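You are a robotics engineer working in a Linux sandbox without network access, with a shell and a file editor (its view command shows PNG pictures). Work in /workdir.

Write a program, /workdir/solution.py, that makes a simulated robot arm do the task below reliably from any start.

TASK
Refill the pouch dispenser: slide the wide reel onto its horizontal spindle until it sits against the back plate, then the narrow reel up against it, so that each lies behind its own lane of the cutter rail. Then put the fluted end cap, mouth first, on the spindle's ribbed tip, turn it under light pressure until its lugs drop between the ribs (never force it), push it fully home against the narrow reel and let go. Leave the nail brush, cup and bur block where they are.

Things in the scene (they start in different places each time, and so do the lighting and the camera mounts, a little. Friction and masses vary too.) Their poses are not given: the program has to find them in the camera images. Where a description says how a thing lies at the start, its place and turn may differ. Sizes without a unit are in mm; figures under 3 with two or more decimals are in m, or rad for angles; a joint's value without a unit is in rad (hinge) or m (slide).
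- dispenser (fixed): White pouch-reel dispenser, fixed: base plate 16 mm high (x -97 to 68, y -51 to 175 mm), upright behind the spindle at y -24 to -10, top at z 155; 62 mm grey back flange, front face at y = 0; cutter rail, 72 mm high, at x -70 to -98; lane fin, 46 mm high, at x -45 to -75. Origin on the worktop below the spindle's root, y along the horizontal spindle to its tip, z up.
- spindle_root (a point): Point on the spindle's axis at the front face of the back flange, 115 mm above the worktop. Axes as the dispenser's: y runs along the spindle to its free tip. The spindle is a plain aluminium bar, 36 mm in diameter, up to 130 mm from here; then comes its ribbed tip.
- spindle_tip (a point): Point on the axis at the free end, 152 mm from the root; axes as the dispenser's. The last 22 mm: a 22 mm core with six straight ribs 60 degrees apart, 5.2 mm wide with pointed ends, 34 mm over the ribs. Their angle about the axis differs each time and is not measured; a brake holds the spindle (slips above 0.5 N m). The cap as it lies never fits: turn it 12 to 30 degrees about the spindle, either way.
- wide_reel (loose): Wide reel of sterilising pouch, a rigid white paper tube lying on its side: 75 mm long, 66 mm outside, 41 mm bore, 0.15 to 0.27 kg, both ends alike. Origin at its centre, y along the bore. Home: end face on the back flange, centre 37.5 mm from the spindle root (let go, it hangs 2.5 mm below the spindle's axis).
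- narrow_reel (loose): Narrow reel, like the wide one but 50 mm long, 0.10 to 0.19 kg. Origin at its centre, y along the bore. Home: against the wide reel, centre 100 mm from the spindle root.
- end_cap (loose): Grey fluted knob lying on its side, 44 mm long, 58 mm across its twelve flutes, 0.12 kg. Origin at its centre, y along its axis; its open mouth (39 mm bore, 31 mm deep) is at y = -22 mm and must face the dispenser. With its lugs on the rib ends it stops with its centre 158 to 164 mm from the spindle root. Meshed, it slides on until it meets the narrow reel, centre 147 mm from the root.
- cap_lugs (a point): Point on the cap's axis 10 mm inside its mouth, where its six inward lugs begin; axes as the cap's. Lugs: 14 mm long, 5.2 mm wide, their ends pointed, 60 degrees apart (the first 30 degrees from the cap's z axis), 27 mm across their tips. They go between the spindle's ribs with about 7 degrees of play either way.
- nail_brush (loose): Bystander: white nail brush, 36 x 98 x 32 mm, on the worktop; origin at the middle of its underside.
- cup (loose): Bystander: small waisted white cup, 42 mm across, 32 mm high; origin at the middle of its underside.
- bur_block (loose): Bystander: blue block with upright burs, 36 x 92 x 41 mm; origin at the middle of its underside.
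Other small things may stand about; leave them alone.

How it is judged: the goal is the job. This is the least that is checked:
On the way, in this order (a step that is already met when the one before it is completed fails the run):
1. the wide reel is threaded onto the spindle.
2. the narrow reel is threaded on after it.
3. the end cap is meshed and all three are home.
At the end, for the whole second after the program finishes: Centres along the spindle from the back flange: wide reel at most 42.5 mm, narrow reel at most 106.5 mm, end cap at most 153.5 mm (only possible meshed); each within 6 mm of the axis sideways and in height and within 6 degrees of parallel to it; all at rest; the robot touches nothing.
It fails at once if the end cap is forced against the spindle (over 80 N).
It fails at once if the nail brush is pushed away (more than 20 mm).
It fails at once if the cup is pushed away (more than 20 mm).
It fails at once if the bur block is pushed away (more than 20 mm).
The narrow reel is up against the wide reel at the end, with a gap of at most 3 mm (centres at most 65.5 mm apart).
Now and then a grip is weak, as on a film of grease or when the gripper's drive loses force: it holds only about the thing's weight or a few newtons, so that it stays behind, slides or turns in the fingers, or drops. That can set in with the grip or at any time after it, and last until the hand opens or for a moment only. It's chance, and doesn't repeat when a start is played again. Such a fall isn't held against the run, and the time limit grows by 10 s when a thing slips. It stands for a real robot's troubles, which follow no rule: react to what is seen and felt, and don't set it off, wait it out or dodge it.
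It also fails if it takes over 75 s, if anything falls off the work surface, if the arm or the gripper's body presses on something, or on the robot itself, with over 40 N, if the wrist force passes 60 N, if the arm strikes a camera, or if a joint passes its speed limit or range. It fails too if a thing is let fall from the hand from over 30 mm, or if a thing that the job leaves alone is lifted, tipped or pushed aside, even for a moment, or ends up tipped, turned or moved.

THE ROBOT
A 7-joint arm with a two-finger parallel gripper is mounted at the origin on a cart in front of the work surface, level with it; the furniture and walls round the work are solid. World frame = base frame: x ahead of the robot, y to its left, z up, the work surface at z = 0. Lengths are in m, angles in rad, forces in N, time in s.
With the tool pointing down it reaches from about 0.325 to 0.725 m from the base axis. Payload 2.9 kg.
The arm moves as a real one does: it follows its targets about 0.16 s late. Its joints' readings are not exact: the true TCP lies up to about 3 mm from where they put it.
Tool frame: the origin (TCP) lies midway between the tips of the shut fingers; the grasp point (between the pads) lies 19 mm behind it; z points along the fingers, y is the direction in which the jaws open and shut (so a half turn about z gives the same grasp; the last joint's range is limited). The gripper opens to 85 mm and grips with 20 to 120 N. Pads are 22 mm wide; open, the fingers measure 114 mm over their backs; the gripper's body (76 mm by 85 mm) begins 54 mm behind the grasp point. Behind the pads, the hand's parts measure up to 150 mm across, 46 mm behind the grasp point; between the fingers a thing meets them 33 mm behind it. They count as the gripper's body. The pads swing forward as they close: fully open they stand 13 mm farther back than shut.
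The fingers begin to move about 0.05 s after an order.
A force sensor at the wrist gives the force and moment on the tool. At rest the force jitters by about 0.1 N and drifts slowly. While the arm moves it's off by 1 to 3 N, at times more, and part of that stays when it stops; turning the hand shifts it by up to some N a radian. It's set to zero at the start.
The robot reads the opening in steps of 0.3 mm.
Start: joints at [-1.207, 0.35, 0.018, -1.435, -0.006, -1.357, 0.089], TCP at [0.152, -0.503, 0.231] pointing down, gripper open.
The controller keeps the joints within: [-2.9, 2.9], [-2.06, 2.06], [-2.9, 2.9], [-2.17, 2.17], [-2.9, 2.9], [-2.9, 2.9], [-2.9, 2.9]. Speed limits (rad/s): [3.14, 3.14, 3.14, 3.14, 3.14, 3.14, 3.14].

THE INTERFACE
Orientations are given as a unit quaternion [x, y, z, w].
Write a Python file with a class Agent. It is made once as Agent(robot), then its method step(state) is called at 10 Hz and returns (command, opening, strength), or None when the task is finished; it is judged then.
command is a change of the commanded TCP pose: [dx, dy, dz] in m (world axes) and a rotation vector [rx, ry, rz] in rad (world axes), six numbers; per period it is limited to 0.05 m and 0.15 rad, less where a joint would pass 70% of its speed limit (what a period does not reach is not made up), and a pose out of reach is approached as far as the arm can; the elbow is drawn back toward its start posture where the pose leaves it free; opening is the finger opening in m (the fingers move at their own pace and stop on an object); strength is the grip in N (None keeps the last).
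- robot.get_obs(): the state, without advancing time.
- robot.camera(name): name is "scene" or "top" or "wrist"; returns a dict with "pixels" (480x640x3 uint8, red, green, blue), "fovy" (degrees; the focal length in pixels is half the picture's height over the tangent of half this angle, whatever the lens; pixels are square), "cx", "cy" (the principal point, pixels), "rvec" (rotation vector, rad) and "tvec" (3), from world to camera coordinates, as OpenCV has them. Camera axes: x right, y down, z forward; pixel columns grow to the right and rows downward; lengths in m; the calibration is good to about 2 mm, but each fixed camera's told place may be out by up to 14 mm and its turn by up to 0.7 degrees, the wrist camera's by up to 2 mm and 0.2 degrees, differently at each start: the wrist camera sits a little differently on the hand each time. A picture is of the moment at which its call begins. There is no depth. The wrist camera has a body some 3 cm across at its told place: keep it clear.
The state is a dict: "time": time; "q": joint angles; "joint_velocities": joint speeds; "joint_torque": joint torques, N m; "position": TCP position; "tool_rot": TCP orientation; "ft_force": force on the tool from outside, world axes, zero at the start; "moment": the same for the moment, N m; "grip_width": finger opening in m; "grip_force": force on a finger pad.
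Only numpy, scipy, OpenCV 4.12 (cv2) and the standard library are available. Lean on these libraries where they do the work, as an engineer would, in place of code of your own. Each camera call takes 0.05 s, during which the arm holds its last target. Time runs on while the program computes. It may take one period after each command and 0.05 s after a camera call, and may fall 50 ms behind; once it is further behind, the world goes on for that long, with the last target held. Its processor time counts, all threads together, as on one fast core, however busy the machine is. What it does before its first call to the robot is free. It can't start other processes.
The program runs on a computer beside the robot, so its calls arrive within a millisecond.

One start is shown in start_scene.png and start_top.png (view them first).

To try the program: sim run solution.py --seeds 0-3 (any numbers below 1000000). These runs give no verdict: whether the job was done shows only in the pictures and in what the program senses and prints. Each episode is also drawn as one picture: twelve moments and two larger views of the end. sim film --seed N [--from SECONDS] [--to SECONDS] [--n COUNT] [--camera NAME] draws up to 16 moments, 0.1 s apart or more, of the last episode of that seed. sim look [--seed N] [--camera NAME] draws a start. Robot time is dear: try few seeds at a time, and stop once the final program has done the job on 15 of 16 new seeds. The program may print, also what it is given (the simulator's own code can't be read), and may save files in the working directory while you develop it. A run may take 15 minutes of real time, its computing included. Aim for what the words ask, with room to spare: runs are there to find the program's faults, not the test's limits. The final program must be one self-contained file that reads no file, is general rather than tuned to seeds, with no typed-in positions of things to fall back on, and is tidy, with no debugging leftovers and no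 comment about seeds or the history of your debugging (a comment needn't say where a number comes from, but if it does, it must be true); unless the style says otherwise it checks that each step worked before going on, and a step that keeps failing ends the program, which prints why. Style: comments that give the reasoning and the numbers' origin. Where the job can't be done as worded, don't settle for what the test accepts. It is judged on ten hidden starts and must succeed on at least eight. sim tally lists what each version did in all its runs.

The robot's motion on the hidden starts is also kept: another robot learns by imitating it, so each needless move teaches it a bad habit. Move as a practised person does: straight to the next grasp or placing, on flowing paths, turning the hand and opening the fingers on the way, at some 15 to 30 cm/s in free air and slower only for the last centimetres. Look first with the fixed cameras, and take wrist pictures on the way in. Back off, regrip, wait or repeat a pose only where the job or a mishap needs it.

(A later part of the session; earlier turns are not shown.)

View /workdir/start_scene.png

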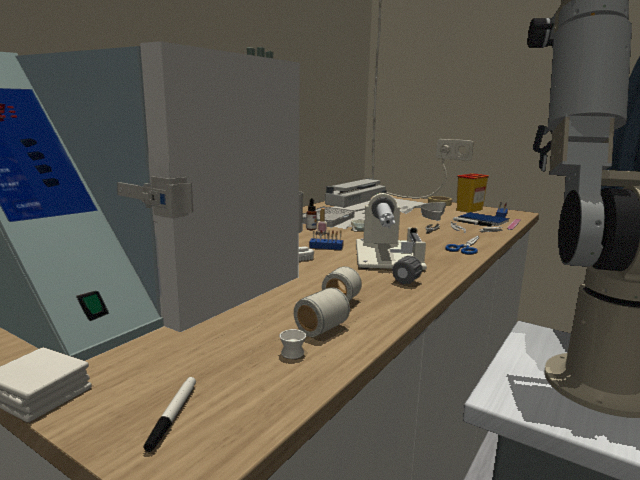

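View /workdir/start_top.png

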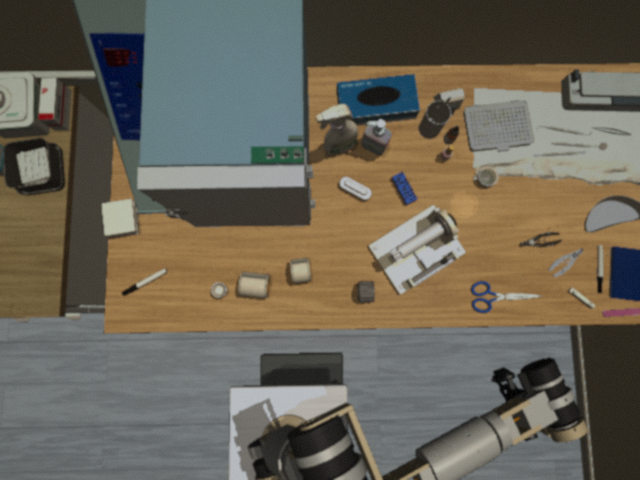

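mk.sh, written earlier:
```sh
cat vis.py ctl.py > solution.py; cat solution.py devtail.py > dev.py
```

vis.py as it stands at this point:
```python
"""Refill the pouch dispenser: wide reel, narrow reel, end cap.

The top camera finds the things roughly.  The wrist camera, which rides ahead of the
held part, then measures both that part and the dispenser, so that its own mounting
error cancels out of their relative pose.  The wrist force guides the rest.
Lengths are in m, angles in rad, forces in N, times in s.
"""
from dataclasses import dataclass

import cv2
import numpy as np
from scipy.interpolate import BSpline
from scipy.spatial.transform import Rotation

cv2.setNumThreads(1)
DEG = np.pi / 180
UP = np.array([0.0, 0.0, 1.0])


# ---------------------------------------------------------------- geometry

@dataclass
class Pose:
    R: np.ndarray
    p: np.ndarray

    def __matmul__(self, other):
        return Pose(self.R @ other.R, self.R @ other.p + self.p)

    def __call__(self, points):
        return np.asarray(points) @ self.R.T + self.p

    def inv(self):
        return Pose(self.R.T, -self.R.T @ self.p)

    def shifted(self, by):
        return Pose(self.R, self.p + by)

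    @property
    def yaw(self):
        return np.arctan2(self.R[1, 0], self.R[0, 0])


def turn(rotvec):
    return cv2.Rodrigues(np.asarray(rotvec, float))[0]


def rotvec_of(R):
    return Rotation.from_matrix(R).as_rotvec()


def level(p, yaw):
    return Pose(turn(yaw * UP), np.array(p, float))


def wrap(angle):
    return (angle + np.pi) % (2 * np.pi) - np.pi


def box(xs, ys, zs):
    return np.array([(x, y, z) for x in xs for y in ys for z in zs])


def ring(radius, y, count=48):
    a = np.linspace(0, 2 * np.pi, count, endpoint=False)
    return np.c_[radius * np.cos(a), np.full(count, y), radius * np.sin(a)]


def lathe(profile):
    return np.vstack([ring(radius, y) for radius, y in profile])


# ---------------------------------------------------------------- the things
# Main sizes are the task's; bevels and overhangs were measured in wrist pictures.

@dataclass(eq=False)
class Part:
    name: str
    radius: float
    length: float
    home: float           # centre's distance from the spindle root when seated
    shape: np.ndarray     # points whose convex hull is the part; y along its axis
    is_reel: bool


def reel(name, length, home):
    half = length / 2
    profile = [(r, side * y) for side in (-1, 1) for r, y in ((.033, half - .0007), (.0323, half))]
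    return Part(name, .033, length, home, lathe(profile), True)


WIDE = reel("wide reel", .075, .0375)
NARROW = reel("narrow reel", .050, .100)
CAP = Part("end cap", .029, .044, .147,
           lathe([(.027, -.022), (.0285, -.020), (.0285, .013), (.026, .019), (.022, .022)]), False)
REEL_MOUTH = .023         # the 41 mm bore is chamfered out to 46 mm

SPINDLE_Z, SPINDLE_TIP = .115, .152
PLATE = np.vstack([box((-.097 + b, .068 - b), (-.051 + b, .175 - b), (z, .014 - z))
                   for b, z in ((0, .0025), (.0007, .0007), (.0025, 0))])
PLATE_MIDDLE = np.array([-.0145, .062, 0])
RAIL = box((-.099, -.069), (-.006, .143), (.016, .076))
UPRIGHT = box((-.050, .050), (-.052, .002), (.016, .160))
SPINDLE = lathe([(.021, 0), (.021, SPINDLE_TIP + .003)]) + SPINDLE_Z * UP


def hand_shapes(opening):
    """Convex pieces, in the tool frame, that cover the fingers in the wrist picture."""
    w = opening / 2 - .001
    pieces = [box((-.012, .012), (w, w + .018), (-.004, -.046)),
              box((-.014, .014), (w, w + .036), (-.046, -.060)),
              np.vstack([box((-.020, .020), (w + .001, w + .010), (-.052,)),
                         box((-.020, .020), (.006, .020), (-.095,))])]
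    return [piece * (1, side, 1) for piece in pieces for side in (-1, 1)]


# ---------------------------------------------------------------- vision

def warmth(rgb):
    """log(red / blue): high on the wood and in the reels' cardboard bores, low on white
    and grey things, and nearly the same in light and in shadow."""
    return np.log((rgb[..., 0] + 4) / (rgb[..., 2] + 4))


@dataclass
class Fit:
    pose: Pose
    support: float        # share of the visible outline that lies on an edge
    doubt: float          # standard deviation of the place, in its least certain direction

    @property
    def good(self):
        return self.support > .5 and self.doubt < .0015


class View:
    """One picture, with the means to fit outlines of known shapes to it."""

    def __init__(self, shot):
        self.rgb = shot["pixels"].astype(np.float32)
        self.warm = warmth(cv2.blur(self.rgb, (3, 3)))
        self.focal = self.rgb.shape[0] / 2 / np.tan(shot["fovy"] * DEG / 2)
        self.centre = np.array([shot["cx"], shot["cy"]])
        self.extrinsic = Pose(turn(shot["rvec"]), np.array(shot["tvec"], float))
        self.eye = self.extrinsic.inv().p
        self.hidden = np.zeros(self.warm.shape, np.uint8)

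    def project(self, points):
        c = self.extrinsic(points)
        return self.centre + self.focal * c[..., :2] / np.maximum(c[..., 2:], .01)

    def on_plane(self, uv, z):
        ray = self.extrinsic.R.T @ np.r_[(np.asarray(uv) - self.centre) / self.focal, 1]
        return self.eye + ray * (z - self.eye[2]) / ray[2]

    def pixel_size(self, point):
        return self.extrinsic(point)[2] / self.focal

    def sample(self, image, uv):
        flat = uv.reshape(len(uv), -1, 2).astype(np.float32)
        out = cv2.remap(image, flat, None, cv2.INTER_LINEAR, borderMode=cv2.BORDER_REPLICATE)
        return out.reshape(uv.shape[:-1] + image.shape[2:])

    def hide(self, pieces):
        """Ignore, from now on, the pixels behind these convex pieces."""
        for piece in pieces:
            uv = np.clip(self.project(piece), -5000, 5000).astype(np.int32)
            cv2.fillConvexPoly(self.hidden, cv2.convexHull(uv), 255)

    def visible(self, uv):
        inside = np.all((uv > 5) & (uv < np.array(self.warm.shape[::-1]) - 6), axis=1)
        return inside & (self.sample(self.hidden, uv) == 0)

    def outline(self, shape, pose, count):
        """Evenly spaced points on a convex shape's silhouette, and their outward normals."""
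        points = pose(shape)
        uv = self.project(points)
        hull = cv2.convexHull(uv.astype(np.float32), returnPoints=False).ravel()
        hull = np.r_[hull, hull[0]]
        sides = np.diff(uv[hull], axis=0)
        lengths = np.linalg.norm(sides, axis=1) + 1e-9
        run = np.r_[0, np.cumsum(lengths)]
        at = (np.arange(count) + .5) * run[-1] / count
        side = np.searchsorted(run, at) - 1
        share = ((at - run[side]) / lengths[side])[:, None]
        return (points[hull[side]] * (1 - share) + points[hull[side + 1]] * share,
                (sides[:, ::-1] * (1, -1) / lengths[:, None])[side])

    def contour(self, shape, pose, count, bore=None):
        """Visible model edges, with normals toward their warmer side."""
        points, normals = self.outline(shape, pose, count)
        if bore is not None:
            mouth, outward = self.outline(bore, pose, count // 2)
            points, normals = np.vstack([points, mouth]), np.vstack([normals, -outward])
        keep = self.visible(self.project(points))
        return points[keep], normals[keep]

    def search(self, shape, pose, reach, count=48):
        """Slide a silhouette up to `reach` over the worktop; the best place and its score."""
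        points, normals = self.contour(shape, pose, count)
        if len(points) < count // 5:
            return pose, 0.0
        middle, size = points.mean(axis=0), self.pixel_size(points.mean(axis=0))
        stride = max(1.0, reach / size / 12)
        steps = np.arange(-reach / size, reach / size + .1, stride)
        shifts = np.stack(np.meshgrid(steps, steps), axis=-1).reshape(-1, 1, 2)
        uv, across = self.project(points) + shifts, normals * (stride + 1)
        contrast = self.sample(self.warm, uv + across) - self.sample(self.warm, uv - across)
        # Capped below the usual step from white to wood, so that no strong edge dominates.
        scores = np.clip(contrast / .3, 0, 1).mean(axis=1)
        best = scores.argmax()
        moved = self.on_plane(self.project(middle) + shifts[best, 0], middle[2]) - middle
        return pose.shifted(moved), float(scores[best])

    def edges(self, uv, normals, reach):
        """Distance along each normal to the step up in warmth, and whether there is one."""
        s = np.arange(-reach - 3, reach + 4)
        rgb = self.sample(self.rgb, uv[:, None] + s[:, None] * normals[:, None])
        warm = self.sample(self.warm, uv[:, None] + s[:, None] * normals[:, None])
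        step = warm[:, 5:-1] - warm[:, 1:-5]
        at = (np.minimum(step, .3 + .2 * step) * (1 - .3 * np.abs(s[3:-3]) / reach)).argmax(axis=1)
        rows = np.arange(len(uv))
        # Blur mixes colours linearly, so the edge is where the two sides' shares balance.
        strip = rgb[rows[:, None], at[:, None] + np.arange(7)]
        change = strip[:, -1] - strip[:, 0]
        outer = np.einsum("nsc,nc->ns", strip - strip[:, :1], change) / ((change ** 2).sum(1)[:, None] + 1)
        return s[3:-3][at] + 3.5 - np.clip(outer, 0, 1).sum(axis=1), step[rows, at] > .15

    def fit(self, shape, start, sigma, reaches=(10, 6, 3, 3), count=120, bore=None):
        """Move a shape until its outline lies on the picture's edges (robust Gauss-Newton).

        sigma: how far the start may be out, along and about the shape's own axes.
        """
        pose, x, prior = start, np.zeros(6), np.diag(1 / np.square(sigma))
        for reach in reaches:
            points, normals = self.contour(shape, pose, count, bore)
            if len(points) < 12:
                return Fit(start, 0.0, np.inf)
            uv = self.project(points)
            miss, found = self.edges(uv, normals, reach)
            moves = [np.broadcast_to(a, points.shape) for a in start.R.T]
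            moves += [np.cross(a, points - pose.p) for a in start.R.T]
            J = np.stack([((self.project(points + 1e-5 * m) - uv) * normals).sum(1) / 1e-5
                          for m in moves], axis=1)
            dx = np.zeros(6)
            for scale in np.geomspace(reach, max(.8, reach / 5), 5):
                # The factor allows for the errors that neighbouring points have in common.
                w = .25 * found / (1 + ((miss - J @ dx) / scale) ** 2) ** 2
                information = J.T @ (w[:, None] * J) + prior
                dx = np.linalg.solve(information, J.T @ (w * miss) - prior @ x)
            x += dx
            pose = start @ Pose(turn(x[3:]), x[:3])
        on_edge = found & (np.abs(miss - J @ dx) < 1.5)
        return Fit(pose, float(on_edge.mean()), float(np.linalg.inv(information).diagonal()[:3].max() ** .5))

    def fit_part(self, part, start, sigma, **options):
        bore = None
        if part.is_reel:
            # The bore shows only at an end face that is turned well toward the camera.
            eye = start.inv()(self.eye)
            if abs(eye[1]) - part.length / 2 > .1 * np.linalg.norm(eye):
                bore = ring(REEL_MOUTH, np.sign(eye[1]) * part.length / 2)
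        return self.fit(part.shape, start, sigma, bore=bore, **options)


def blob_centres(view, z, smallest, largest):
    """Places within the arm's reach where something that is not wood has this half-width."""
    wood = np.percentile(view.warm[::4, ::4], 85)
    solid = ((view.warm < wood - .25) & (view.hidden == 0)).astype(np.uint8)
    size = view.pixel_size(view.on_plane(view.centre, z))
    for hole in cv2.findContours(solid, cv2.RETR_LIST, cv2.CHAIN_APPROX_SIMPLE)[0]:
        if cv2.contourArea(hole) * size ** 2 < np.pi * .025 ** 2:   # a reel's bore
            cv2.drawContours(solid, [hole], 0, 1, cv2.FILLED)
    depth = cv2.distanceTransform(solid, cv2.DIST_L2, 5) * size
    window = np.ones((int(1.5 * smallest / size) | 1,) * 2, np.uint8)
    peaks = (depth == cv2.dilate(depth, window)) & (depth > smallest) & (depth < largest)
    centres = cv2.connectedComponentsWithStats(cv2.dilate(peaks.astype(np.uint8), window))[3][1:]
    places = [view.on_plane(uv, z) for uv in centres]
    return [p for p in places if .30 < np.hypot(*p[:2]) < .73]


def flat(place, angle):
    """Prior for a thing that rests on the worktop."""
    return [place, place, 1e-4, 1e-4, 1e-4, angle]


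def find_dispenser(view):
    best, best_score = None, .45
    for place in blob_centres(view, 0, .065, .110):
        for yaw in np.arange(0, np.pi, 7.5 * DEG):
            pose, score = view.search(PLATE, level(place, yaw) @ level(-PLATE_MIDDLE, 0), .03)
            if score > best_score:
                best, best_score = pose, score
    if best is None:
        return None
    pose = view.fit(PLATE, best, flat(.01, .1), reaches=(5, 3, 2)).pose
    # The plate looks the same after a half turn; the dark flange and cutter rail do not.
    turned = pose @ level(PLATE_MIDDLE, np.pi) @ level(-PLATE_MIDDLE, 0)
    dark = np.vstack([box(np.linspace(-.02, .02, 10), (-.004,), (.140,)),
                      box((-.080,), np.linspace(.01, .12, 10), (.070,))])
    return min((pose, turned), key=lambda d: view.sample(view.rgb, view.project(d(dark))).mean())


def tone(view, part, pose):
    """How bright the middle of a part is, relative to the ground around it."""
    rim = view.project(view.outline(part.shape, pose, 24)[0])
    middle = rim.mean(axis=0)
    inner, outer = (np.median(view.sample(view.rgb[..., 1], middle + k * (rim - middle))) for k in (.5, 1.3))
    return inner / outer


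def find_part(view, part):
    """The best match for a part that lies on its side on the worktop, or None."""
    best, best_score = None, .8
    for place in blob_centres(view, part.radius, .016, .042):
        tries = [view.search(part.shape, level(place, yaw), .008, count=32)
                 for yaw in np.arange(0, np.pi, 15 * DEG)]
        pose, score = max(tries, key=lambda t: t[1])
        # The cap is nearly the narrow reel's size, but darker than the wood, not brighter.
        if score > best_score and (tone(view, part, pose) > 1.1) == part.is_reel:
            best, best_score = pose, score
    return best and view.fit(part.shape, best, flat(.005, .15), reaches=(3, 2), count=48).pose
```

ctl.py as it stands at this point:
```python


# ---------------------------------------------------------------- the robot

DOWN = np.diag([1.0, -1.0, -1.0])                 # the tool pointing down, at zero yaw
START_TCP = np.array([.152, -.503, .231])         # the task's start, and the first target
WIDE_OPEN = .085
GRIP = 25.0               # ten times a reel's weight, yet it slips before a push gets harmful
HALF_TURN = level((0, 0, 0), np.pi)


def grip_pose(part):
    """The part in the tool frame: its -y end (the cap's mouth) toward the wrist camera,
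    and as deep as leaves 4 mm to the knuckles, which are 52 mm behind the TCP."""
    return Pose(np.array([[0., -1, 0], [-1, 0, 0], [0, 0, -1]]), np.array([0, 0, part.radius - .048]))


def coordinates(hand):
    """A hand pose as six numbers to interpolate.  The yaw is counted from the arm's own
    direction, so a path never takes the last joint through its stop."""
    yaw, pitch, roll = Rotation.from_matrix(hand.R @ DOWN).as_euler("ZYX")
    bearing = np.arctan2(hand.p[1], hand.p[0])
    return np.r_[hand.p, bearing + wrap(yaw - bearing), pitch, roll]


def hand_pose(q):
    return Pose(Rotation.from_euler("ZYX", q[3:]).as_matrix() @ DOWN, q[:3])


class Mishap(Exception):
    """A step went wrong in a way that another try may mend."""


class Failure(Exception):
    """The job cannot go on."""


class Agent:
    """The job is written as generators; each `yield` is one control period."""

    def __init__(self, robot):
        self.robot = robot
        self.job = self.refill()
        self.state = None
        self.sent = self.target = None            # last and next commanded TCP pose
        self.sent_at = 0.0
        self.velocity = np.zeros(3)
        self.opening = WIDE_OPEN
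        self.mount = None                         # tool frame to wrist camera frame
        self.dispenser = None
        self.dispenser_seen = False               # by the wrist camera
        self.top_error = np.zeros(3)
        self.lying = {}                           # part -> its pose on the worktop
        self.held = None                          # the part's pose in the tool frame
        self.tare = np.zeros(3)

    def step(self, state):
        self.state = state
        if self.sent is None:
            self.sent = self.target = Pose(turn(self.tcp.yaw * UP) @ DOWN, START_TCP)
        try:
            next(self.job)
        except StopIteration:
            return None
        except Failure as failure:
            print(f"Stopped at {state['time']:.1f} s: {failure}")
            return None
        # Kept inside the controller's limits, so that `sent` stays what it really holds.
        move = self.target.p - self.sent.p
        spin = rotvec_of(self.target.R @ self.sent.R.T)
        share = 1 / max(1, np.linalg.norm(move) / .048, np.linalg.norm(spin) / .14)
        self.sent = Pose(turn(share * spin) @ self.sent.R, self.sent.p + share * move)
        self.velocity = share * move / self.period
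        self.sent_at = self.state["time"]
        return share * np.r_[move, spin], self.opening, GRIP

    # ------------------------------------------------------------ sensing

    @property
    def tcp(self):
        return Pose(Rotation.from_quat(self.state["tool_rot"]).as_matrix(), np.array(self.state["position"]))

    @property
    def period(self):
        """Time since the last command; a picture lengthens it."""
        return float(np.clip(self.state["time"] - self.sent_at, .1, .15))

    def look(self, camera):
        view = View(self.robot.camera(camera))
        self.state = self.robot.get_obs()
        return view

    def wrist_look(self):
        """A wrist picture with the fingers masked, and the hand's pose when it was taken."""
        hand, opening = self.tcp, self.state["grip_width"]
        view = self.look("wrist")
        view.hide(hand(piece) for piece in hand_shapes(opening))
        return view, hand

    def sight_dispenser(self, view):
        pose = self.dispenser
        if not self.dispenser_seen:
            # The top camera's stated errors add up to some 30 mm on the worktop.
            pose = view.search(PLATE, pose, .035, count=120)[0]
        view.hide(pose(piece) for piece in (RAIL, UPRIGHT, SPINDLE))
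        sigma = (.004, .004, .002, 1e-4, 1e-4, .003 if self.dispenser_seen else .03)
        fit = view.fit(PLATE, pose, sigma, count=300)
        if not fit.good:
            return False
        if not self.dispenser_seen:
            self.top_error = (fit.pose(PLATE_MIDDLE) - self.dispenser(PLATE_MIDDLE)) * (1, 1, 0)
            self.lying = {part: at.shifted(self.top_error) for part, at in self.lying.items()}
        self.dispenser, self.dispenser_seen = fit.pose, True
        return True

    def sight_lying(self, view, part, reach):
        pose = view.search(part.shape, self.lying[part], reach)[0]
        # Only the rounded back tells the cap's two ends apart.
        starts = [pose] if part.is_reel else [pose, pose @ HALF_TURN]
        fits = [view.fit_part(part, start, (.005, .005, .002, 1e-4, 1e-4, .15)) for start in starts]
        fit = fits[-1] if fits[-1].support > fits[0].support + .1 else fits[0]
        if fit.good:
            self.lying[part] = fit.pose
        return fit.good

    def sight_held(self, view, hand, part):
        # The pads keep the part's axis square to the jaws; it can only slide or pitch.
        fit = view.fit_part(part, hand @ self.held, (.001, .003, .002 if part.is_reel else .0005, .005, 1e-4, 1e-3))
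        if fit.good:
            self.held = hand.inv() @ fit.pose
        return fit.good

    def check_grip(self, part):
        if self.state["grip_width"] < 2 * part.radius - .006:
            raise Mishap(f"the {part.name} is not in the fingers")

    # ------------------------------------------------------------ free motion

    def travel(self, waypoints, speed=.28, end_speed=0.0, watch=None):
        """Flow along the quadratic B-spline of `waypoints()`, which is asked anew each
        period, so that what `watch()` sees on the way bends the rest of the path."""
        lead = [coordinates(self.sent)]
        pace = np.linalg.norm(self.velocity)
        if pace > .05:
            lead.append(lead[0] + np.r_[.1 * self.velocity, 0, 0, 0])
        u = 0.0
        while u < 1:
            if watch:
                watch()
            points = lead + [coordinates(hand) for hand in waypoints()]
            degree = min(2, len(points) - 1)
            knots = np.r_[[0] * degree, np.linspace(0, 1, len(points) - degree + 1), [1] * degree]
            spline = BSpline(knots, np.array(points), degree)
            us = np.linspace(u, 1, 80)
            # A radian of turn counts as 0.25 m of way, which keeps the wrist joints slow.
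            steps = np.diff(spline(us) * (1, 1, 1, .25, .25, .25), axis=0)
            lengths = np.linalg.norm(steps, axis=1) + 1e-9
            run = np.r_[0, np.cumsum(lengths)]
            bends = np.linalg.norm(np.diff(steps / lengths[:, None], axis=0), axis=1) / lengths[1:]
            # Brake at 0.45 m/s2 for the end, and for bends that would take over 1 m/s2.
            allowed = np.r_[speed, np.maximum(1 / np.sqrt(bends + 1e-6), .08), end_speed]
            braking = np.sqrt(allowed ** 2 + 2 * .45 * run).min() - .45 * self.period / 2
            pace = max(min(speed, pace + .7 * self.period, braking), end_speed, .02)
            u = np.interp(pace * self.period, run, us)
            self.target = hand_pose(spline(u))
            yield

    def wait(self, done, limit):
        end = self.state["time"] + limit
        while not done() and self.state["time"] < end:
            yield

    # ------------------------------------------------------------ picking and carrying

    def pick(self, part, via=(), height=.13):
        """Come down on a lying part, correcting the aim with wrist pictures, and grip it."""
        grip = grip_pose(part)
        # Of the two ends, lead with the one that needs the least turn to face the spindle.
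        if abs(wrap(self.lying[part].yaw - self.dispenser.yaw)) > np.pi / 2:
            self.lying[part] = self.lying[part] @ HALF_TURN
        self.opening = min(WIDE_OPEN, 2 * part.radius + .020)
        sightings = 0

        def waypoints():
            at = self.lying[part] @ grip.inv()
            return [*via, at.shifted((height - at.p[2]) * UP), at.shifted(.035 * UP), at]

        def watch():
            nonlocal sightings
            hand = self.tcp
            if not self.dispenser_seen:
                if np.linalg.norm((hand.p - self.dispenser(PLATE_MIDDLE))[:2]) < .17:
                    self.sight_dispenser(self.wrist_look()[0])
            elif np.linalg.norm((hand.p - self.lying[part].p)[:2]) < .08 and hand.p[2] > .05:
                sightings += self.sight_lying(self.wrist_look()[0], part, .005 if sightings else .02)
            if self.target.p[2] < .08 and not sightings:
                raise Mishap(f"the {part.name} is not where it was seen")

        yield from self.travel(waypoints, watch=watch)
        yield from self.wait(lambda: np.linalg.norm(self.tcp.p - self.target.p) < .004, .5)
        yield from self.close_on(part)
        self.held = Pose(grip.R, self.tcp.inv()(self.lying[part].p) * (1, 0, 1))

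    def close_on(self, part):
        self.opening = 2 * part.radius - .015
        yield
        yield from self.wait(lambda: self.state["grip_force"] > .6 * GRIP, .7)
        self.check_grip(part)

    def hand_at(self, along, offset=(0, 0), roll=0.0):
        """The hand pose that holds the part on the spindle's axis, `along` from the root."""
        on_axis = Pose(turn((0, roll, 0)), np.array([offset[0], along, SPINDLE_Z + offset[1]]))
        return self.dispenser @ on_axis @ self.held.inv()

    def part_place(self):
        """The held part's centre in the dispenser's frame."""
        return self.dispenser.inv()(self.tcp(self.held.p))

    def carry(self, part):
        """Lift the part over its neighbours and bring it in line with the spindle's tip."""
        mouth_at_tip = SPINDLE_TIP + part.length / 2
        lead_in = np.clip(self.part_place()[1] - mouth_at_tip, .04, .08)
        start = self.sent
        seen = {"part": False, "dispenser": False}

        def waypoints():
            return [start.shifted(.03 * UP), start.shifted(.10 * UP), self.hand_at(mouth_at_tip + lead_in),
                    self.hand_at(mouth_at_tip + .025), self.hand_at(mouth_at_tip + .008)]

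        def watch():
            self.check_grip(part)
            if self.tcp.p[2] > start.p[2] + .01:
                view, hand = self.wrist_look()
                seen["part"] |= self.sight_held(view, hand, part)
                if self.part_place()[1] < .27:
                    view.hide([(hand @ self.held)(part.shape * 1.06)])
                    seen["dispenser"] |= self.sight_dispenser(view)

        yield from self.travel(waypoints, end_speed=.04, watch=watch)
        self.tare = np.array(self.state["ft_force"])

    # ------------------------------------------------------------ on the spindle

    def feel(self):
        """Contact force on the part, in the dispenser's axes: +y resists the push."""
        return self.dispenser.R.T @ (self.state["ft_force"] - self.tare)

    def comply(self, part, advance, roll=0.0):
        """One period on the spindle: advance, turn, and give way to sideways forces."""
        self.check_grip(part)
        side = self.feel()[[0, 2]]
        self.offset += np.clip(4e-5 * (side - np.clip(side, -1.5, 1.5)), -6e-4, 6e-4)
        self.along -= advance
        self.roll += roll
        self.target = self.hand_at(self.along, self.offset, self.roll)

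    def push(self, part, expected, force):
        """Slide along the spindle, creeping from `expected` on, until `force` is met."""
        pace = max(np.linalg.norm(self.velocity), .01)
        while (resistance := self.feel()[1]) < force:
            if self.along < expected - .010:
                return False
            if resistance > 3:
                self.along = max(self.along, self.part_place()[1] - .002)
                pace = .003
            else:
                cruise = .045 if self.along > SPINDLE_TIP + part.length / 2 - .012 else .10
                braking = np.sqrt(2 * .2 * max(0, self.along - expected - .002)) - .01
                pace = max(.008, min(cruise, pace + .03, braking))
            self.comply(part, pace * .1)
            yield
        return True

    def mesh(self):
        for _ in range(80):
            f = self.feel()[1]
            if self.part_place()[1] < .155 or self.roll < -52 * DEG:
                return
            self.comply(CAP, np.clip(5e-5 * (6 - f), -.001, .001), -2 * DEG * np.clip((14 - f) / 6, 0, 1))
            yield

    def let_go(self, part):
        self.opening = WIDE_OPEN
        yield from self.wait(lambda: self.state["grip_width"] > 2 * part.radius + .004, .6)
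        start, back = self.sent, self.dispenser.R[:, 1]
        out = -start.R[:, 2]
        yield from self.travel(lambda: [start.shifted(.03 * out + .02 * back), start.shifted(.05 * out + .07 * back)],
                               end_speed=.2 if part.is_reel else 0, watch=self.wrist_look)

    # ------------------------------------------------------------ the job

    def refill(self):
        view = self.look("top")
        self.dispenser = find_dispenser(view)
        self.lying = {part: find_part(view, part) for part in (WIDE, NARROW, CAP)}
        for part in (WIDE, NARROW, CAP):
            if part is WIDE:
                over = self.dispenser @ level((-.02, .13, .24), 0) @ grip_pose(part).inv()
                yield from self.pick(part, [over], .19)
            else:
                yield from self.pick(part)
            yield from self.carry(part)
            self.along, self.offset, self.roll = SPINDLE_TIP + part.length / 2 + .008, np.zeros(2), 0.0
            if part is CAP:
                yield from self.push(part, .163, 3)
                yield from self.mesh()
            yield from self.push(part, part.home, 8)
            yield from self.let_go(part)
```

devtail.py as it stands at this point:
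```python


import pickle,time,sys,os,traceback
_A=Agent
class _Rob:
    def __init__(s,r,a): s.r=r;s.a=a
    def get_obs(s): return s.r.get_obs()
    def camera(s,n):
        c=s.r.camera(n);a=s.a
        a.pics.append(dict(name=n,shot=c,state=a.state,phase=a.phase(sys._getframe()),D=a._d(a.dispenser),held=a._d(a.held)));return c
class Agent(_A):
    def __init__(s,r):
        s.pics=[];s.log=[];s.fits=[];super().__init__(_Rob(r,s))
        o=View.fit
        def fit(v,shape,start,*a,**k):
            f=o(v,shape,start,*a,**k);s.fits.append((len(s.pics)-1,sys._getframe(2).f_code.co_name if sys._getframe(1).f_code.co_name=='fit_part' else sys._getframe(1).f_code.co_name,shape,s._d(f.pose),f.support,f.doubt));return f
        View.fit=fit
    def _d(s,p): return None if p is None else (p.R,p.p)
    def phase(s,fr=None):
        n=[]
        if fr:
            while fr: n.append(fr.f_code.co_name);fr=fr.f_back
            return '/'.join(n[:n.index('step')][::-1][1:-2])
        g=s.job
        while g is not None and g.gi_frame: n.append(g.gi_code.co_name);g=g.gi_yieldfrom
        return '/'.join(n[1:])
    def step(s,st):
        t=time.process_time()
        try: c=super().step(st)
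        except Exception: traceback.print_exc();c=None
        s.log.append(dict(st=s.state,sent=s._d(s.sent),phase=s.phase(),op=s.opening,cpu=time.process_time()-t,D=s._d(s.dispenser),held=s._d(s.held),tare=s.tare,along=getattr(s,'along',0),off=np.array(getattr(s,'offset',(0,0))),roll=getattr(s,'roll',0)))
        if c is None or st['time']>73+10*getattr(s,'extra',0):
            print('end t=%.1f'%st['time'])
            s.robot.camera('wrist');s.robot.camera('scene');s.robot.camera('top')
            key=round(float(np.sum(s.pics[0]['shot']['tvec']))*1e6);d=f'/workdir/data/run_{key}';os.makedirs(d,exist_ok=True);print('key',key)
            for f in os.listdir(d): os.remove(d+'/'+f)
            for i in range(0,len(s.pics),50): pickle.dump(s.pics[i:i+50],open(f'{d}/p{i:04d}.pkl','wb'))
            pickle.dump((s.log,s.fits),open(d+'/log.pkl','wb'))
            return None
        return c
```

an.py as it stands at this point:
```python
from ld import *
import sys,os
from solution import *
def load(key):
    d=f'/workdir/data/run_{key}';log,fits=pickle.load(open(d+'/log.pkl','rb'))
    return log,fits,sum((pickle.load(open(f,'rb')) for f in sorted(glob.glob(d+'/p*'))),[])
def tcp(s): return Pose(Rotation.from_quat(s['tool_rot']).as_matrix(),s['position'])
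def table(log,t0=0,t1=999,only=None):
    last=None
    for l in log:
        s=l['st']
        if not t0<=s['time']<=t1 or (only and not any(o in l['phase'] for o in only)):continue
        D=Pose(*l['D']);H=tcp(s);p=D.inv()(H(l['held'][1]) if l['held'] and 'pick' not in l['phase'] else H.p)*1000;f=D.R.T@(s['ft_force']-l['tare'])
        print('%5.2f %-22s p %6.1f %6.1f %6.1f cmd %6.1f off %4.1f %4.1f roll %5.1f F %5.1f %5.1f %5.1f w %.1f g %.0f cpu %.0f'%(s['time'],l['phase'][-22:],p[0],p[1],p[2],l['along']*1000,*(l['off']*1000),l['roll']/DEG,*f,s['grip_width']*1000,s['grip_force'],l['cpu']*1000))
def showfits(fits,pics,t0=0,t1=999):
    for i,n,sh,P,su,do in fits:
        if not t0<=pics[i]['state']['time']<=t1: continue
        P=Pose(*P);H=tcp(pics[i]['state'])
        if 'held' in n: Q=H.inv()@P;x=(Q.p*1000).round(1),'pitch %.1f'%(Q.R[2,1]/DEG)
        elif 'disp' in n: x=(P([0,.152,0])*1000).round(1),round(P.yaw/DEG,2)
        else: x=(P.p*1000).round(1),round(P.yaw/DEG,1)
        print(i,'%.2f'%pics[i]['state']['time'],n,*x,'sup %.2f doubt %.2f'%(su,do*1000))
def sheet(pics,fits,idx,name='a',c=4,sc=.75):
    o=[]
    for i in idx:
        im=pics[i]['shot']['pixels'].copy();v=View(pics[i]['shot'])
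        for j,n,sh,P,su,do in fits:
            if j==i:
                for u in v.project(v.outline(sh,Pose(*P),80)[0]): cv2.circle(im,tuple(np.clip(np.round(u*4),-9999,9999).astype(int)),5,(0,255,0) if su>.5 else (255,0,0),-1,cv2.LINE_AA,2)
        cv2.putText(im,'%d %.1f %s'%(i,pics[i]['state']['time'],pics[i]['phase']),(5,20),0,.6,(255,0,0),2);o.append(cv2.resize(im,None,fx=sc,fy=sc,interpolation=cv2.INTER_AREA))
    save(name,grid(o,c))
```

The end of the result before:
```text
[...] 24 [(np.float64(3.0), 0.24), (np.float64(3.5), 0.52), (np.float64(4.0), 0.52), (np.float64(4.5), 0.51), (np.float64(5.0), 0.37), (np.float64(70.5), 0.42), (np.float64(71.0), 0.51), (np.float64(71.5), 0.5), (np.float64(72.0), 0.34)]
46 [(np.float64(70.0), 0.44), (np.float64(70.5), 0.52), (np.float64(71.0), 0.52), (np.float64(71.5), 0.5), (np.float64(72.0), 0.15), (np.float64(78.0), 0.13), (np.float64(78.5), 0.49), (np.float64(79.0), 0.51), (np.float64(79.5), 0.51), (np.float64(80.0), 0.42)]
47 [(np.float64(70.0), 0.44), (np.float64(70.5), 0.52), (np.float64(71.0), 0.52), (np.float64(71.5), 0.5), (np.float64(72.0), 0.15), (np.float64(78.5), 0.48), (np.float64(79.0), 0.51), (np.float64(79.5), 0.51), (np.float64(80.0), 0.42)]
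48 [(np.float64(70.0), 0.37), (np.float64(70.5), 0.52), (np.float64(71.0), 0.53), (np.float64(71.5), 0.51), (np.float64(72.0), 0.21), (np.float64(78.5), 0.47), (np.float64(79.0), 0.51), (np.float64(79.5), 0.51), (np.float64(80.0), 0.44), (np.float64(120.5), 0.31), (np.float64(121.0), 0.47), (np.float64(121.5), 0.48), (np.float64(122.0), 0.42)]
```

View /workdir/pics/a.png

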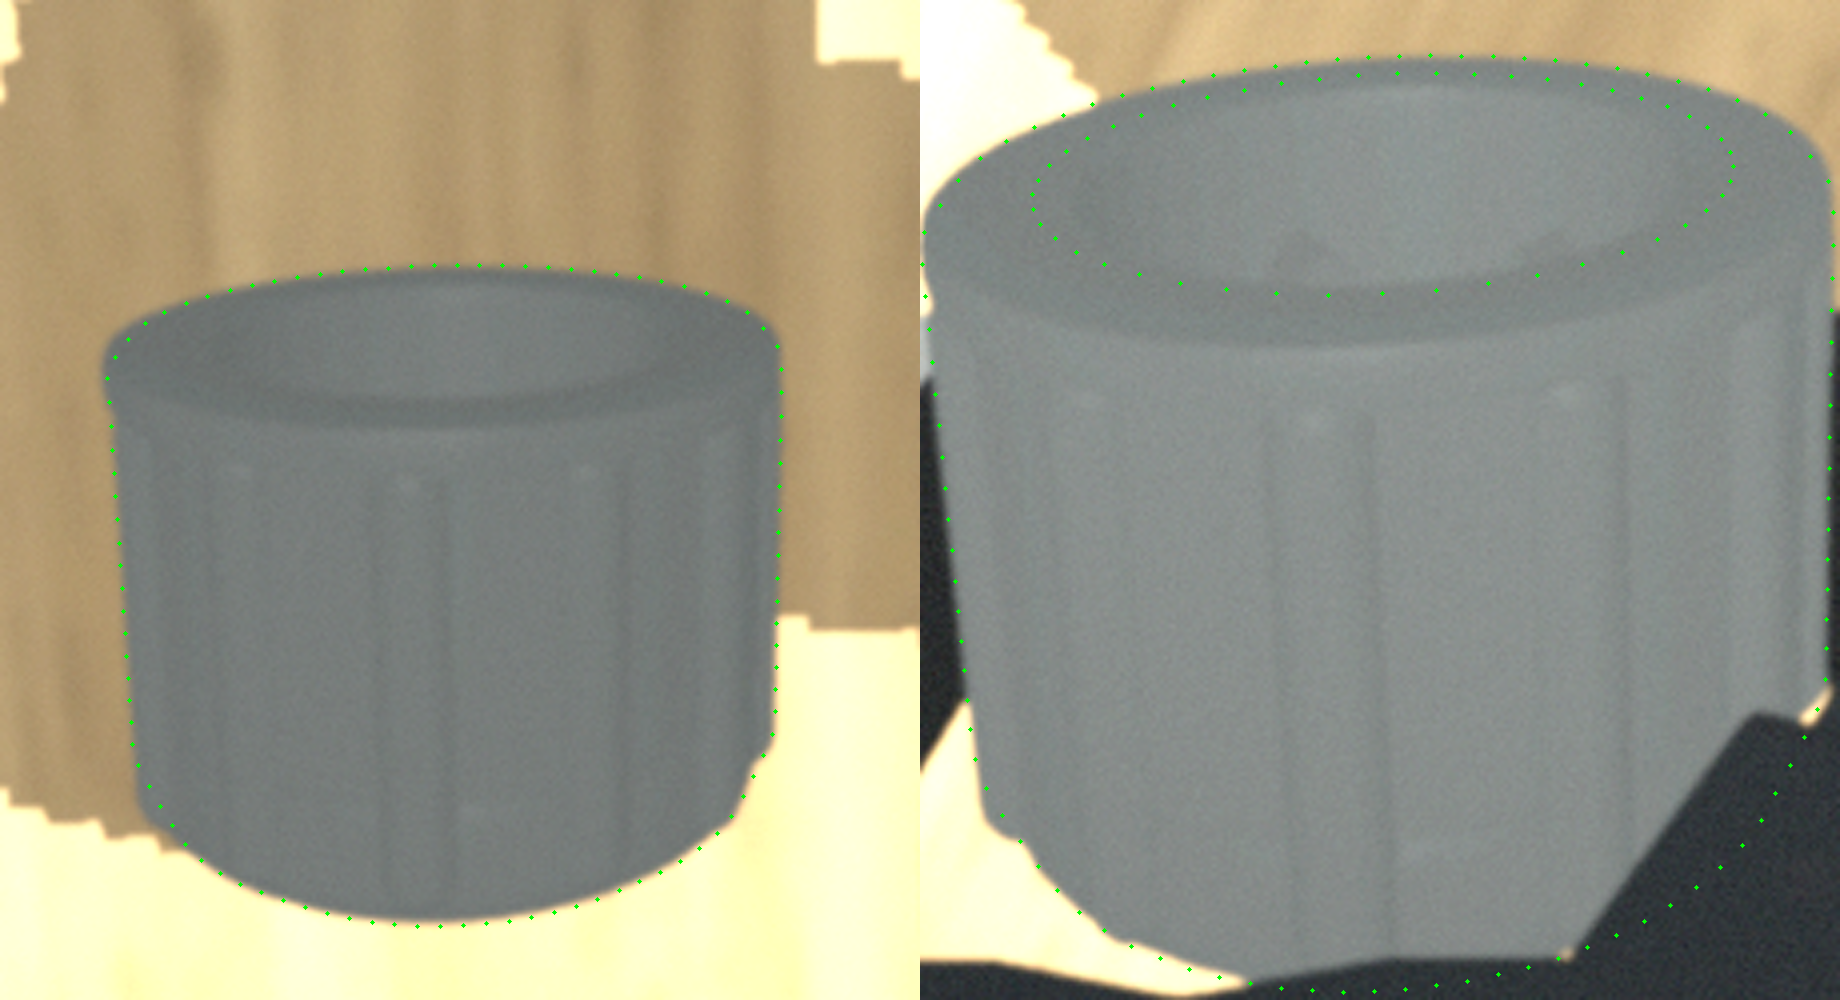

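```bash
cd /workdir; cat > t9.py <<'E'
from an import *
from scipy.optimize import minimize
log,fits,pics=load(1807722)
def mk(i):
    v=View(pics[i]['shot']);s=pics[i]['state'];v.hide(tcp(s)(p) for p in hand_shapes(s['grip_width']));return v
V=[(mk(i),Pose(*[f for f in fits if f[0]==i][0][3])) for i in(49,53,55,56,58,62,65)]
def sh(x): x=x/1000;return lathe([(x[0]-x[1],-.022),(x[0],-.022+x[1]),(x[2],x[3]),(x[4],.019),(x[5],.022)])
def cost(x,pr=0):
    c=0;S=sh(x)
    for v,P in V:
        f=v.fit(S,P,[.005,.005,.005,1e-4,1e-4,.01],reaches=(5,3));p,n=v.contour(S,f.pose,150);m,fo=v.edges(v.project(p),n,4);c+=np.mean(np.minimum(m[fo]**2,4))
        if pr:print(f.pose.p*1000-P.p*1000,f.pose.p[2]*1000,f.support)
    return c+5*(x[0]-29)**2
r=minimize(cost,[29,.7,28.7,14,25.5,21],method='Powell',options=dict(maxfev=500,xtol=.05));print(r.x,r.fun);cost(r.x,1)
print(cost(np.array([29,.7,28.7,14,25.5,21]),1))
E
python3 t9.py
```

```text
[29.0229  0.3654 28.9878 14.5419 26.6845 22.0825] 1.3029396117751442
[-0.0505  2.2524 -3.8314] 26.616660116117533 0.9916666666666667
[ 0.2599  1.2532 -3.5439] 26.19971195280129 1.0
[ 0.3384  1.0164 -2.8696] 26.07241933904724 0.975
[ 0.3353  1.0126 -2.294 ] 26.58736367598094 0.9666666666666667
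[ 0.2457  1.0036 -1.8529] 59.952200683092244 0.9821428571428571
[ 0.0813  1.1568 -2.1031] 117.23346857738187 0.9649122807017544
[-0.1137  1.2305 -2.2849] 112.73118236144924 0.9824561403508771
[ 0.0314  0.9818 -0.742 ] 29.70604956062735 0.9833333333333333
[ 0.0816  0.7565 -1.2861] 28.45745845764942 0.9916666666666667
[ 0.1205  0.6203 -0.9817] 27.960386692536847 0.9666666666666667
[ 0.1713  0.5055 -0.2543] 28.627102279664527 0.9166666666666666
[ 0.0708  0.4324 -0.0445] 61.76062889374632 0.9473684210526315
[-0.0346  0.5005 -0.1873] 119.14924282498778 0.9473684210526315
[-0.0951  0.5352 -0.3038] 114.71222922250223 0.9298245614035088
2.4166818878183114
```

```bash
cd /workdir; python3 - <<'E'
s=open('t9.py').read()
s=s.replace("f=v.fit(S,P,[.005,.005,.005,1e-4,1e-4,.01],reaches=(5,3))","f=v.fit(S,Pose(P.R,np.r_[P.p[:2],.0286]) if P.p[2]<.04 and not pr else P,[.005,.005,.005 if P.p[2]>.04 or pr else 1e-5,1e-4,1e-4,.01],reaches=(5,3))").replace("+5*(x[0]-29)**2","").replace("[29,.7,28.7,14,25.5,21],method","[28.6,.4,28.5,14.5,26,21],method").replace("(49,53,55,56,58,62,65)","(53,54,55,56,58,62,65)")
exec(s)
E
```

```text
[28.714   0.403  28.6354 14.2443 25.9813 20.6703] 1.3370058262647746
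[ 0.0764  0.6283 -0.8175] 28.92610559352255 1.0
[ 0.0641  0.5618 -0.7199] 28.703294420822324 0.9916666666666667
[ 0.0985  0.5233 -0.5872] 28.354805481245013 0.975
[ 0.0908  0.5305 -0.445 ] 28.436433554763727 0.9666666666666667
[-0.0053  0.4853 -0.3198] 61.4853205596453 0.9821428571428571
[-0.0485  0.6009 -0.591 ] 118.7455791546868 0.9821428571428571
[-0.113   0.6671 -0.7833] 114.23279317284435 0.9821428571428571
[ 0.0816  0.7565 -1.2861] 28.45745845764942 0.9916666666666667
[ 0.0854  0.6663 -1.1422] 28.280912370256384 0.9833333333333333
[ 0.1205  0.6203 -0.9817] 27.960386692536847 0.9666666666666667
[ 0.1713  0.5055 -0.2543] 28.627102279664527 0.9166666666666666
[ 0.0708  0.4324 -0.0445] 61.76062889374632 0.9473684210526315
[-0.0346  0.5005 -0.1873] 119.14924282498778 0.9473684210526315
[-0.0951  0.5352 -0.3038] 114.71222922250223 0.9298245614035088
2.40488899062433
```

```bash
cd /workdir; python3 - <<'E'
s=open('vis.py').read()
s=s.replace("lathe([(.027, -.022), (.0285, -.020), (.0285, .013), (.026, .019), (.022, .022)])","lathe([(.0283, -.022), (.0287, -.0216), (.0286, .0142), (.026, .019), (.0207, .022)])")
s=s.replace('''    def __init__(self, shot):
        self.rgb = shot["pixels"].astype(np.float32)
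''','''    def __init__(self, shot, shrink=1):
        self.rgb = cv2.resize(shot["pixels"], None, fx=1 / shrink, fy=1 / shrink,
                              interpolation=cv2.INTER_AREA).astype(np.float32)
''').replace('np.array([shot["cx"], shot["cy"]])','(np.array([shot["cx"], shot["cy"]]) + .5) / shrink - .5')
s=s.replace("reaches=(10, 6, 3, 3)","reaches=(16, 8, 4, 3)")
s+='''

def depth_on_spindle(view, dispenser, part):
    """How far a threaded part's centre is from the spindle root; None if it is not there.

    Colour does not part white from white, so this scans brightness along the spindle:
    for the dark band 4 mm from a reel's leading end, or for the edge where the bright
    ribs vanish into the cap's mouth.  The narrow reel hides that edge over the cap's
    last 5 mm, so a seated cap reads about 152 mm.
    """
    radius, lead = (part.radius, part.length / 2 - .004) if part.is_reel else (.021, part.length / 2)
    eye = dispenser.inv()(view.eye) - SPINDLE_Z * UP
    angles = np.arctan2(eye[0], eye[2]) + np.linspace(-25, 25, 11) * DEG
    arc = np.c_[radius * np.sin(angles), 0 * angles, SPINDLE_Z - .0015 + radius * np.cos(angles)]
    depths = np.arange(part.home - .0055, SPINDLE_TIP + lead, .0005)
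    uv = view.project(dispenser(arc + np.outer(depths - lead, (0, 1, 0))[:, None]))
    shade = np.log(view.sample(view.rgb[..., 0], uv) + 4)
    before, here, after = shade[:-10], shade[5:-5], shade[10:]
    contrast = np.minimum(before, after) - here if part.is_reel else before - after
    clear = view.visible(uv[5:-5, 5])
    score = np.median(contrast, axis=1) * clear
    if not part.is_reel:
        # A shadow's edge on the ribs is not followed by the darkest thing in the picture.
        score *= np.median(after, axis=1) < np.median(shade, axis=1)[5:-5][clear].min(initial=np.inf) + .2
    runs, count = label(score > .25)
    return float(depths[5:-5][runs == (1 if part.is_reel else count)].mean()) if count else None
'''
s=s.replace("from scipy.spatial","from scipy.ndimage import label\nfrom scipy.spatial")
open('vis.py','w').write(s)

s=open('ctl.py').read()
s=s.replace("        self.mount = None                         # tool frame to wrist camera frame\n","")
s=s.replace('''    def look(self, camera):
        view = View(self.robot.camera(camera))''','''    def look(self, camera, shrink=1):
        view = View(self.robot.camera(camera), shrink)''').replace("def wrist_look(self):","def wrist_look(self, shrink=1):").replace('self.look("wrist")','self.look("wrist", shrink)')
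s=s.replace("(.001, .003, .002 if part.is_reel else .0005, .005, 1e-4, 1e-3)","(.001, .003, .002, .005, 1e-4, 1e-3)")
s=s.replace("def travel(self, waypoints, speed=.28, end_speed=0.0, watch=None):","def travel(self, waypoints, speed=.28, end_speed=0.0, brake=.4, watch=None):")
s=s.replace('''            # Brake at 0.45 m/s2 for the end, and for bends that would take over 1 m/s2.
''','''            # Slow down in time for the end, and for bends that would take over 1 m/s2.
''').replace("2 * .45 * run).min() - .45 * self.period / 2","2 * brake * run).min() - brake * self.period / 2").replace("pace + .7 * self.period","pace + .5 * self.period")
i=s.index("    # ------------------------------------------------------------ picking and carrying")
s=s[:i]+'''    # ------------------------------------------------------------ picking and carrying

    def pick(self, part, via, height, speed=.28):
        """Come down on a lying part, correcting the aim with wrist pictures, and grip it."""
        grip = grip_pose(part)
        # Of the two ends, lead with the one that needs the least turn to face the spindle.
        if abs(wrap(self.lying[part].yaw - self.dispenser.yaw)) > np.pi / 2:
            self.lying[part] = self.lying[part] @ HALF_TURN
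        sighted = False

        def waypoints():
            at = self.lying[part] @ grip.inv()
            return [*via, at.shifted((height - at.p[2]) * UP), at.shifted(.035 * UP), at]

        def watch():
            nonlocal sighted
            here = self.tcp.p
            if not self.dispenser_seen and np.hypot(*(here - self.dispenser(PLATE_MIDDLE))[:2]) < .18:
                self.sight_dispenser(self.wrist_look()[0])
            elif np.hypot(*(here - self.lying[part].p)[:2]) < .08 and here[2] > .05:
                sighted |= self.sight_lying(self.wrist_look()[0], part, .008 if sighted else .025)
            if self.target.p[2] < .08 and not sighted:
                raise Mishap(f"the {part.name} is not where it was seen")

        yield from self.travel(waypoints, speed, watch=watch)
        yield from self.close_on(part)
        self.held = Pose(grip.R, self.tcp.inv()(self.lying[part].p) * (1, 0, 1))

    def close_on(self, part):
        yield from self.wait(lambda: np.linalg.norm(self.tcp.p - self.target.p) < .003, .4)
        self.opening = 2 * part.radius - .015
        yield
        yield from self.wait(lambda: self.state["grip_force"] > .6 * GRIP, .5)
        self.check_grip(part)

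    def open_hand(self):
        self.opening, self.held = WIDE_OPEN, None
        yield from self.wait(lambda: self.state["grip_width"] > .075, .7)

    def hand_at(self, along, offset=(0, 0), roll=0.0):
        """The hand pose that holds the part on the spindle's axis, `along` from the root."""
        on_axis = Pose(turn((0, roll, 0)), np.array([offset[0], along, SPINDLE_Z + offset[1]]))
        return self.dispenser @ on_axis @ self.held.inv()

    def depth(self):
        """The held part's distance from the spindle root, going by the hand."""
        return self.dispenser.inv()(self.tcp(self.held.p))[1]

    def carry(self, part):
        """Lift the part over its neighbours and bring it in line with the spindle's tip."""
        entry = SPINDLE_TIP + part.length / 2
        lead_in = np.clip(self.depth() - entry, .04, .09)
        start, grasped = self.sent, self.held
        unseen, located = 0, False

        def waypoints():
            return [start.shifted(.03 * UP), start.shifted(.10 * UP), self.hand_at(entry + lead_in),
                    self.hand_at(entry + .03), self.hand_at(entry + .01)]

        def watch():
            nonlocal unseen, located
            self.check_grip(part)
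            if self.tcp.p[2] < start.p[2] + .005:
                return
            view, hand = self.wrist_look()
            unseen = 0 if self.sight_held(view, hand, part) else unseen + 1
            # A small shift is simply allowed for; at 7 mm the part is at the pads' tips.
            shift = grasped.inv() @ self.held
            if unseen > 2 or np.linalg.norm(shift.p) > .007 or np.linalg.norm(rotvec_of(shift.R)) > 8 * DEG:
                raise Mishap(f"the {part.name} slipped in the fingers")
            if self.depth() < .27:
                view.hide([(hand @ self.held)(part.shape * 1.06)])
                located |= self.sight_dispenser(view)

        # Braking harder sets the arm swaying by more than the bore's 2.5 mm of play.
        yield from self.travel(waypoints, end_speed=.04, brake=.2, watch=watch)
        if not located:
            raise Mishap("the dispenser's base plate was not seen from close by")
        self.along, self.offset, self.roll = entry + .01, np.zeros(2), 0.0
        self.tare = np.array(self.state["ft_force"])

    def set_down(self, part):
        """Lay a badly held part back on the free spot it came from, and let go."""
        spot = self.lying[part] @ self.held.inv()
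        above = spot.shifted(.10 * UP)
        yield from self.travel(lambda: [above, spot.shifted(.05 * UP), spot.shifted(.02 * UP)], .2, .03,
                               watch=lambda: self.check_grip(part))
        weight = self.state["ft_force"][2]
        # The part may hang lower than it was last seen, so the worktop is felt for.
        while self.state["ft_force"][2] < weight + 3 and self.tcp.p[2] > spot.p[2] - .003:
            self.target = self.target.shifted(-(.003 if self.target.p[2] > spot.p[2] + .008 else .001) * UP)
            yield
        self.target = Pose(self.target.R, self.tcp.p)
        yield from self.open_hand()

    # ------------------------------------------------------------ on the spindle

    def feel(self):
        """Contact force on the part, in the dispenser's axes: +y resists the push."""
        return self.dispenser.R.T @ (self.state["ft_force"] - self.tare)

    def comply(self, part, advance, roll=0.0):
        """One period on the spindle: advance, turn, and give way to sideways forces."""
        self.check_grip(part)
        side = self.feel()[[0, 2]]
        # The gain is low because the arm lags and is some 15 N/mm stiff in height.
        self.offset += np.clip(5e-5 * (side - np.clip(side, -1.5, 1.5)), -6e-4, 6e-4)
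        self.along -= advance
        self.roll += roll
        self.target = self.hand_at(self.along, self.offset, self.roll)

    def push(self, part, nearest, farthest, force):
        """Slide toward a stop that is expected between two depths, and creep up to it.

        True once it answers with `force`; False if the hand passes it and feels none.
        """
        pace, stalled = max(np.linalg.norm(self.velocity), .01), 0
        while self.depth() > nearest - .004:
            resistance = self.feel()[1]
            if resistance > force and self.depth() < farthest + .0025:
                return True
            if resistance > 4:
                # Caught on an edge: drop the lead built up at speed, press gently, give way.
                if pace > .02:
                    self.along = self.depth() - .001
                pace = np.clip(.0012 * (force + 4 - resistance), -.01, .01)
                stalled += 1
                if stalled > 30:
                    raise Mishap(f"the {part.name} is stuck {1000 * self.depth():.0f} mm from the root")
            else:
                entering = self.along > SPINDLE_TIP + part.length / 2 - .010
                braking = np.sqrt(2 * .15 * max(0, self.along - farthest)) - .008
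                pace = max(.012, min(.04 if entering else .12, pace + .025, braking))
            self.comply(part, pace * .1)
            yield
        return False

    def mesh(self):
        """Turn the cap under light pressure until its lugs drop between the ribs.

        Leaning away from the base brings the wrist near the furniture, so the hand turns
        toward the base: 48 degrees at most, as the ribs repeat every 60.
        """
        away = np.sign(self.dispenser.R[:, 0] @ self.tcp.p)
        direction, slid = -away, 0.0
        deadline = self.state["time"] + 10
        # 4 mm past the last depth at which lugs and ribs can meet end to end.
        while self.depth() > .154:
            view, hand = self.wrist_look()
            seen = depth_on_spindle(view, self.dispenser, CAP)
            self.dbg=(seen, self.dispenser.inv()(hand(self.held.p))[1])
            if self.state["time"] > deadline:
                raise Mishap("the end cap's lugs did not drop between the ribs")
            if self.roll * away < -52 * DEG or abs(self.state["q"][3]) > 2.13:
                direction = away
            elif self.roll * away > 10 * DEG:
                direction = -away
            # Turn only while the pressure is on, and light: without it the lugs would pass
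            # the gaps, and with much more they would drag the spindle round on its brake.
            pressure = self.feel()[1]
            rate = 3.5 * DEG * np.interp(pressure, (1.5, 3.5, 8, 13), (0, 1, 1, 0))
            advance = np.interp(pressure, (1.5, 3, 5, 15), (.0014, .0003, 0, -.0012))
            self.comply(CAP, advance, direction * rate)
            yield

    def thread(self, part):
        """Put the held part on the spindle and push it home."""
        if part is CAP and self.depth() > .156:
            yield from self.push(part, .158, .164, 2.5)
            yield from self.mesh()
        firm = yield from self.push(part, part.home, part.home, 6)
        depth = depth_on_spindle(self.wrist_look()[0], self.dispenser, part)
        print(part.name, firm, depth, self.depth(), self.roll/DEG)

    def way_out(self):
        """Waypoints that take the open fingers up off the spindle and toward its tip."""
        out, back = -self.sent.R[:, 2], self.dispenser.R[:, 1]
        return [self.sent.shifted(.03 * out + .015 * back), self.sent.shifted(.05 * out + .07 * back)]

    # ------------------------------------------------------------ the job

    def refill(self):
        view = self.look("top")
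        self.dispenser = find_dispenser(view)
        self.lying = {part: find_part(view, part) for part in (WIDE, NARROW, CAP)}
        via, height = [self.dispenser @ level((0, .12, .24), 0) @ grip_pose(WIDE).inv()], .19
        try:
          for part in (WIDE, NARROW, CAP):
            yield from self.pick(part, via, height)
            yield from self.carry(part)
            yield from self.thread(part)
            yield from self.open_hand()
            via, height = self.way_out(), .13
        except Mishap as m:
            print('MISHAP',m,self.state['time'])
            for _ in range(8): self.wrist_look();yield
            return
        yield from self.travel(lambda: via, watch=self.wrist_look)
'''
open('ctl.py','w').write(s)
s=open('devtail.py').read()
s=s.replace("roll=getattr(s,'roll',0)","roll=getattr(s,'roll',0),dbg=getattr(s,'dbg',None)").replace("st['time']>73+","st['time']>60+")
open('devtail.py','w').write(s)
s=open('an.py').read()
s=s.replace("l['cpu']*1000))","l['cpu']*1000),l.get('dbg') and 'mesh' in l['phase'] and [x and round(x*1000,1) for x in map(lambda a:a and float(a),l['dbg'])] or '')")
open('an.py','w').write(s)
E
sh mk.sh; sim run dev.py --seeds 1-4
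```

```text
seed 1: ran (33.55 s, 0.1 s of it while the program computed)
  peaks (forces smoothed over 0.04 s; joint_speed as a share of its limit): {'wrist_N': 14.2, 'joint_speed': 0.4}
  printed:
    wide reel True 0.03875000000000001 0.038463422871923614 0.0
    narrow reel True 0.097 0.10073762530731556 0.0
    MISHAP the end cap is stuck 152 mm from the root 30.9
    end t=32.1
    key 1771740
seed 2: ran (29.8 s, 0.1 s of it while the program computed)
  peaks (forces smoothed over 0.04 s; joint_speed as a share of its limit): {'wrist_N': 15.71, 'joint_speed': 0.36}
  printed:
    wide reel True 0.03875000000000001 0.03829001713576219 0.0
    narrow reel True 0.10125 0.10060232696695703 0.0
    end cap True 0.153 0.14729086040100037 -19.119735484971244
    end t=28.4
    key 1833822
seed 3: ran (30.57 s, 0.17 s of it while the program computed)
  peaks (forces smoothed over 0.04 s; joint_speed as a share of its limit): {'wrist_N': 12.35, 'joint_speed': 0.38}
  printed:
    wide reel True 0.03875000000000001 0.038054342994733314 0.0
    narrow reel True 0.101 0.10016792587965839 0.0
    end cap True 0.15275 0.14663651180664983 -23.271105256146488
    end t=29.1
    key 1803141
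seed 4: ran (28.86 s, 0.11 s of it while the program computed)
  peaks (forces smoothed over 0.04 s; joint_speed as a share of its limit): {'wrist_N': 14.98, 'joint_speed': 0.39}
  printed:
    wide reel True 0.038500000000000006 0.03797204272326249 0.0
    narrow reel True 0.10075 0.1003547996401184 0.0
    end cap True 0.15225 0.14713705411773292 -16.536035982704657
    end t=27.4
    key 1786535
seed 1 drawn, picture: /workdir/pics/film_22_1.png
seed 2 drawn, picture: /workdir/pics/film_22_2.png
seed 3 drawn, picture: /workdir/pics/film_22_3.png
seed 4 drawn, picture: /workdir/pics/film_22_4.png
4 run
```

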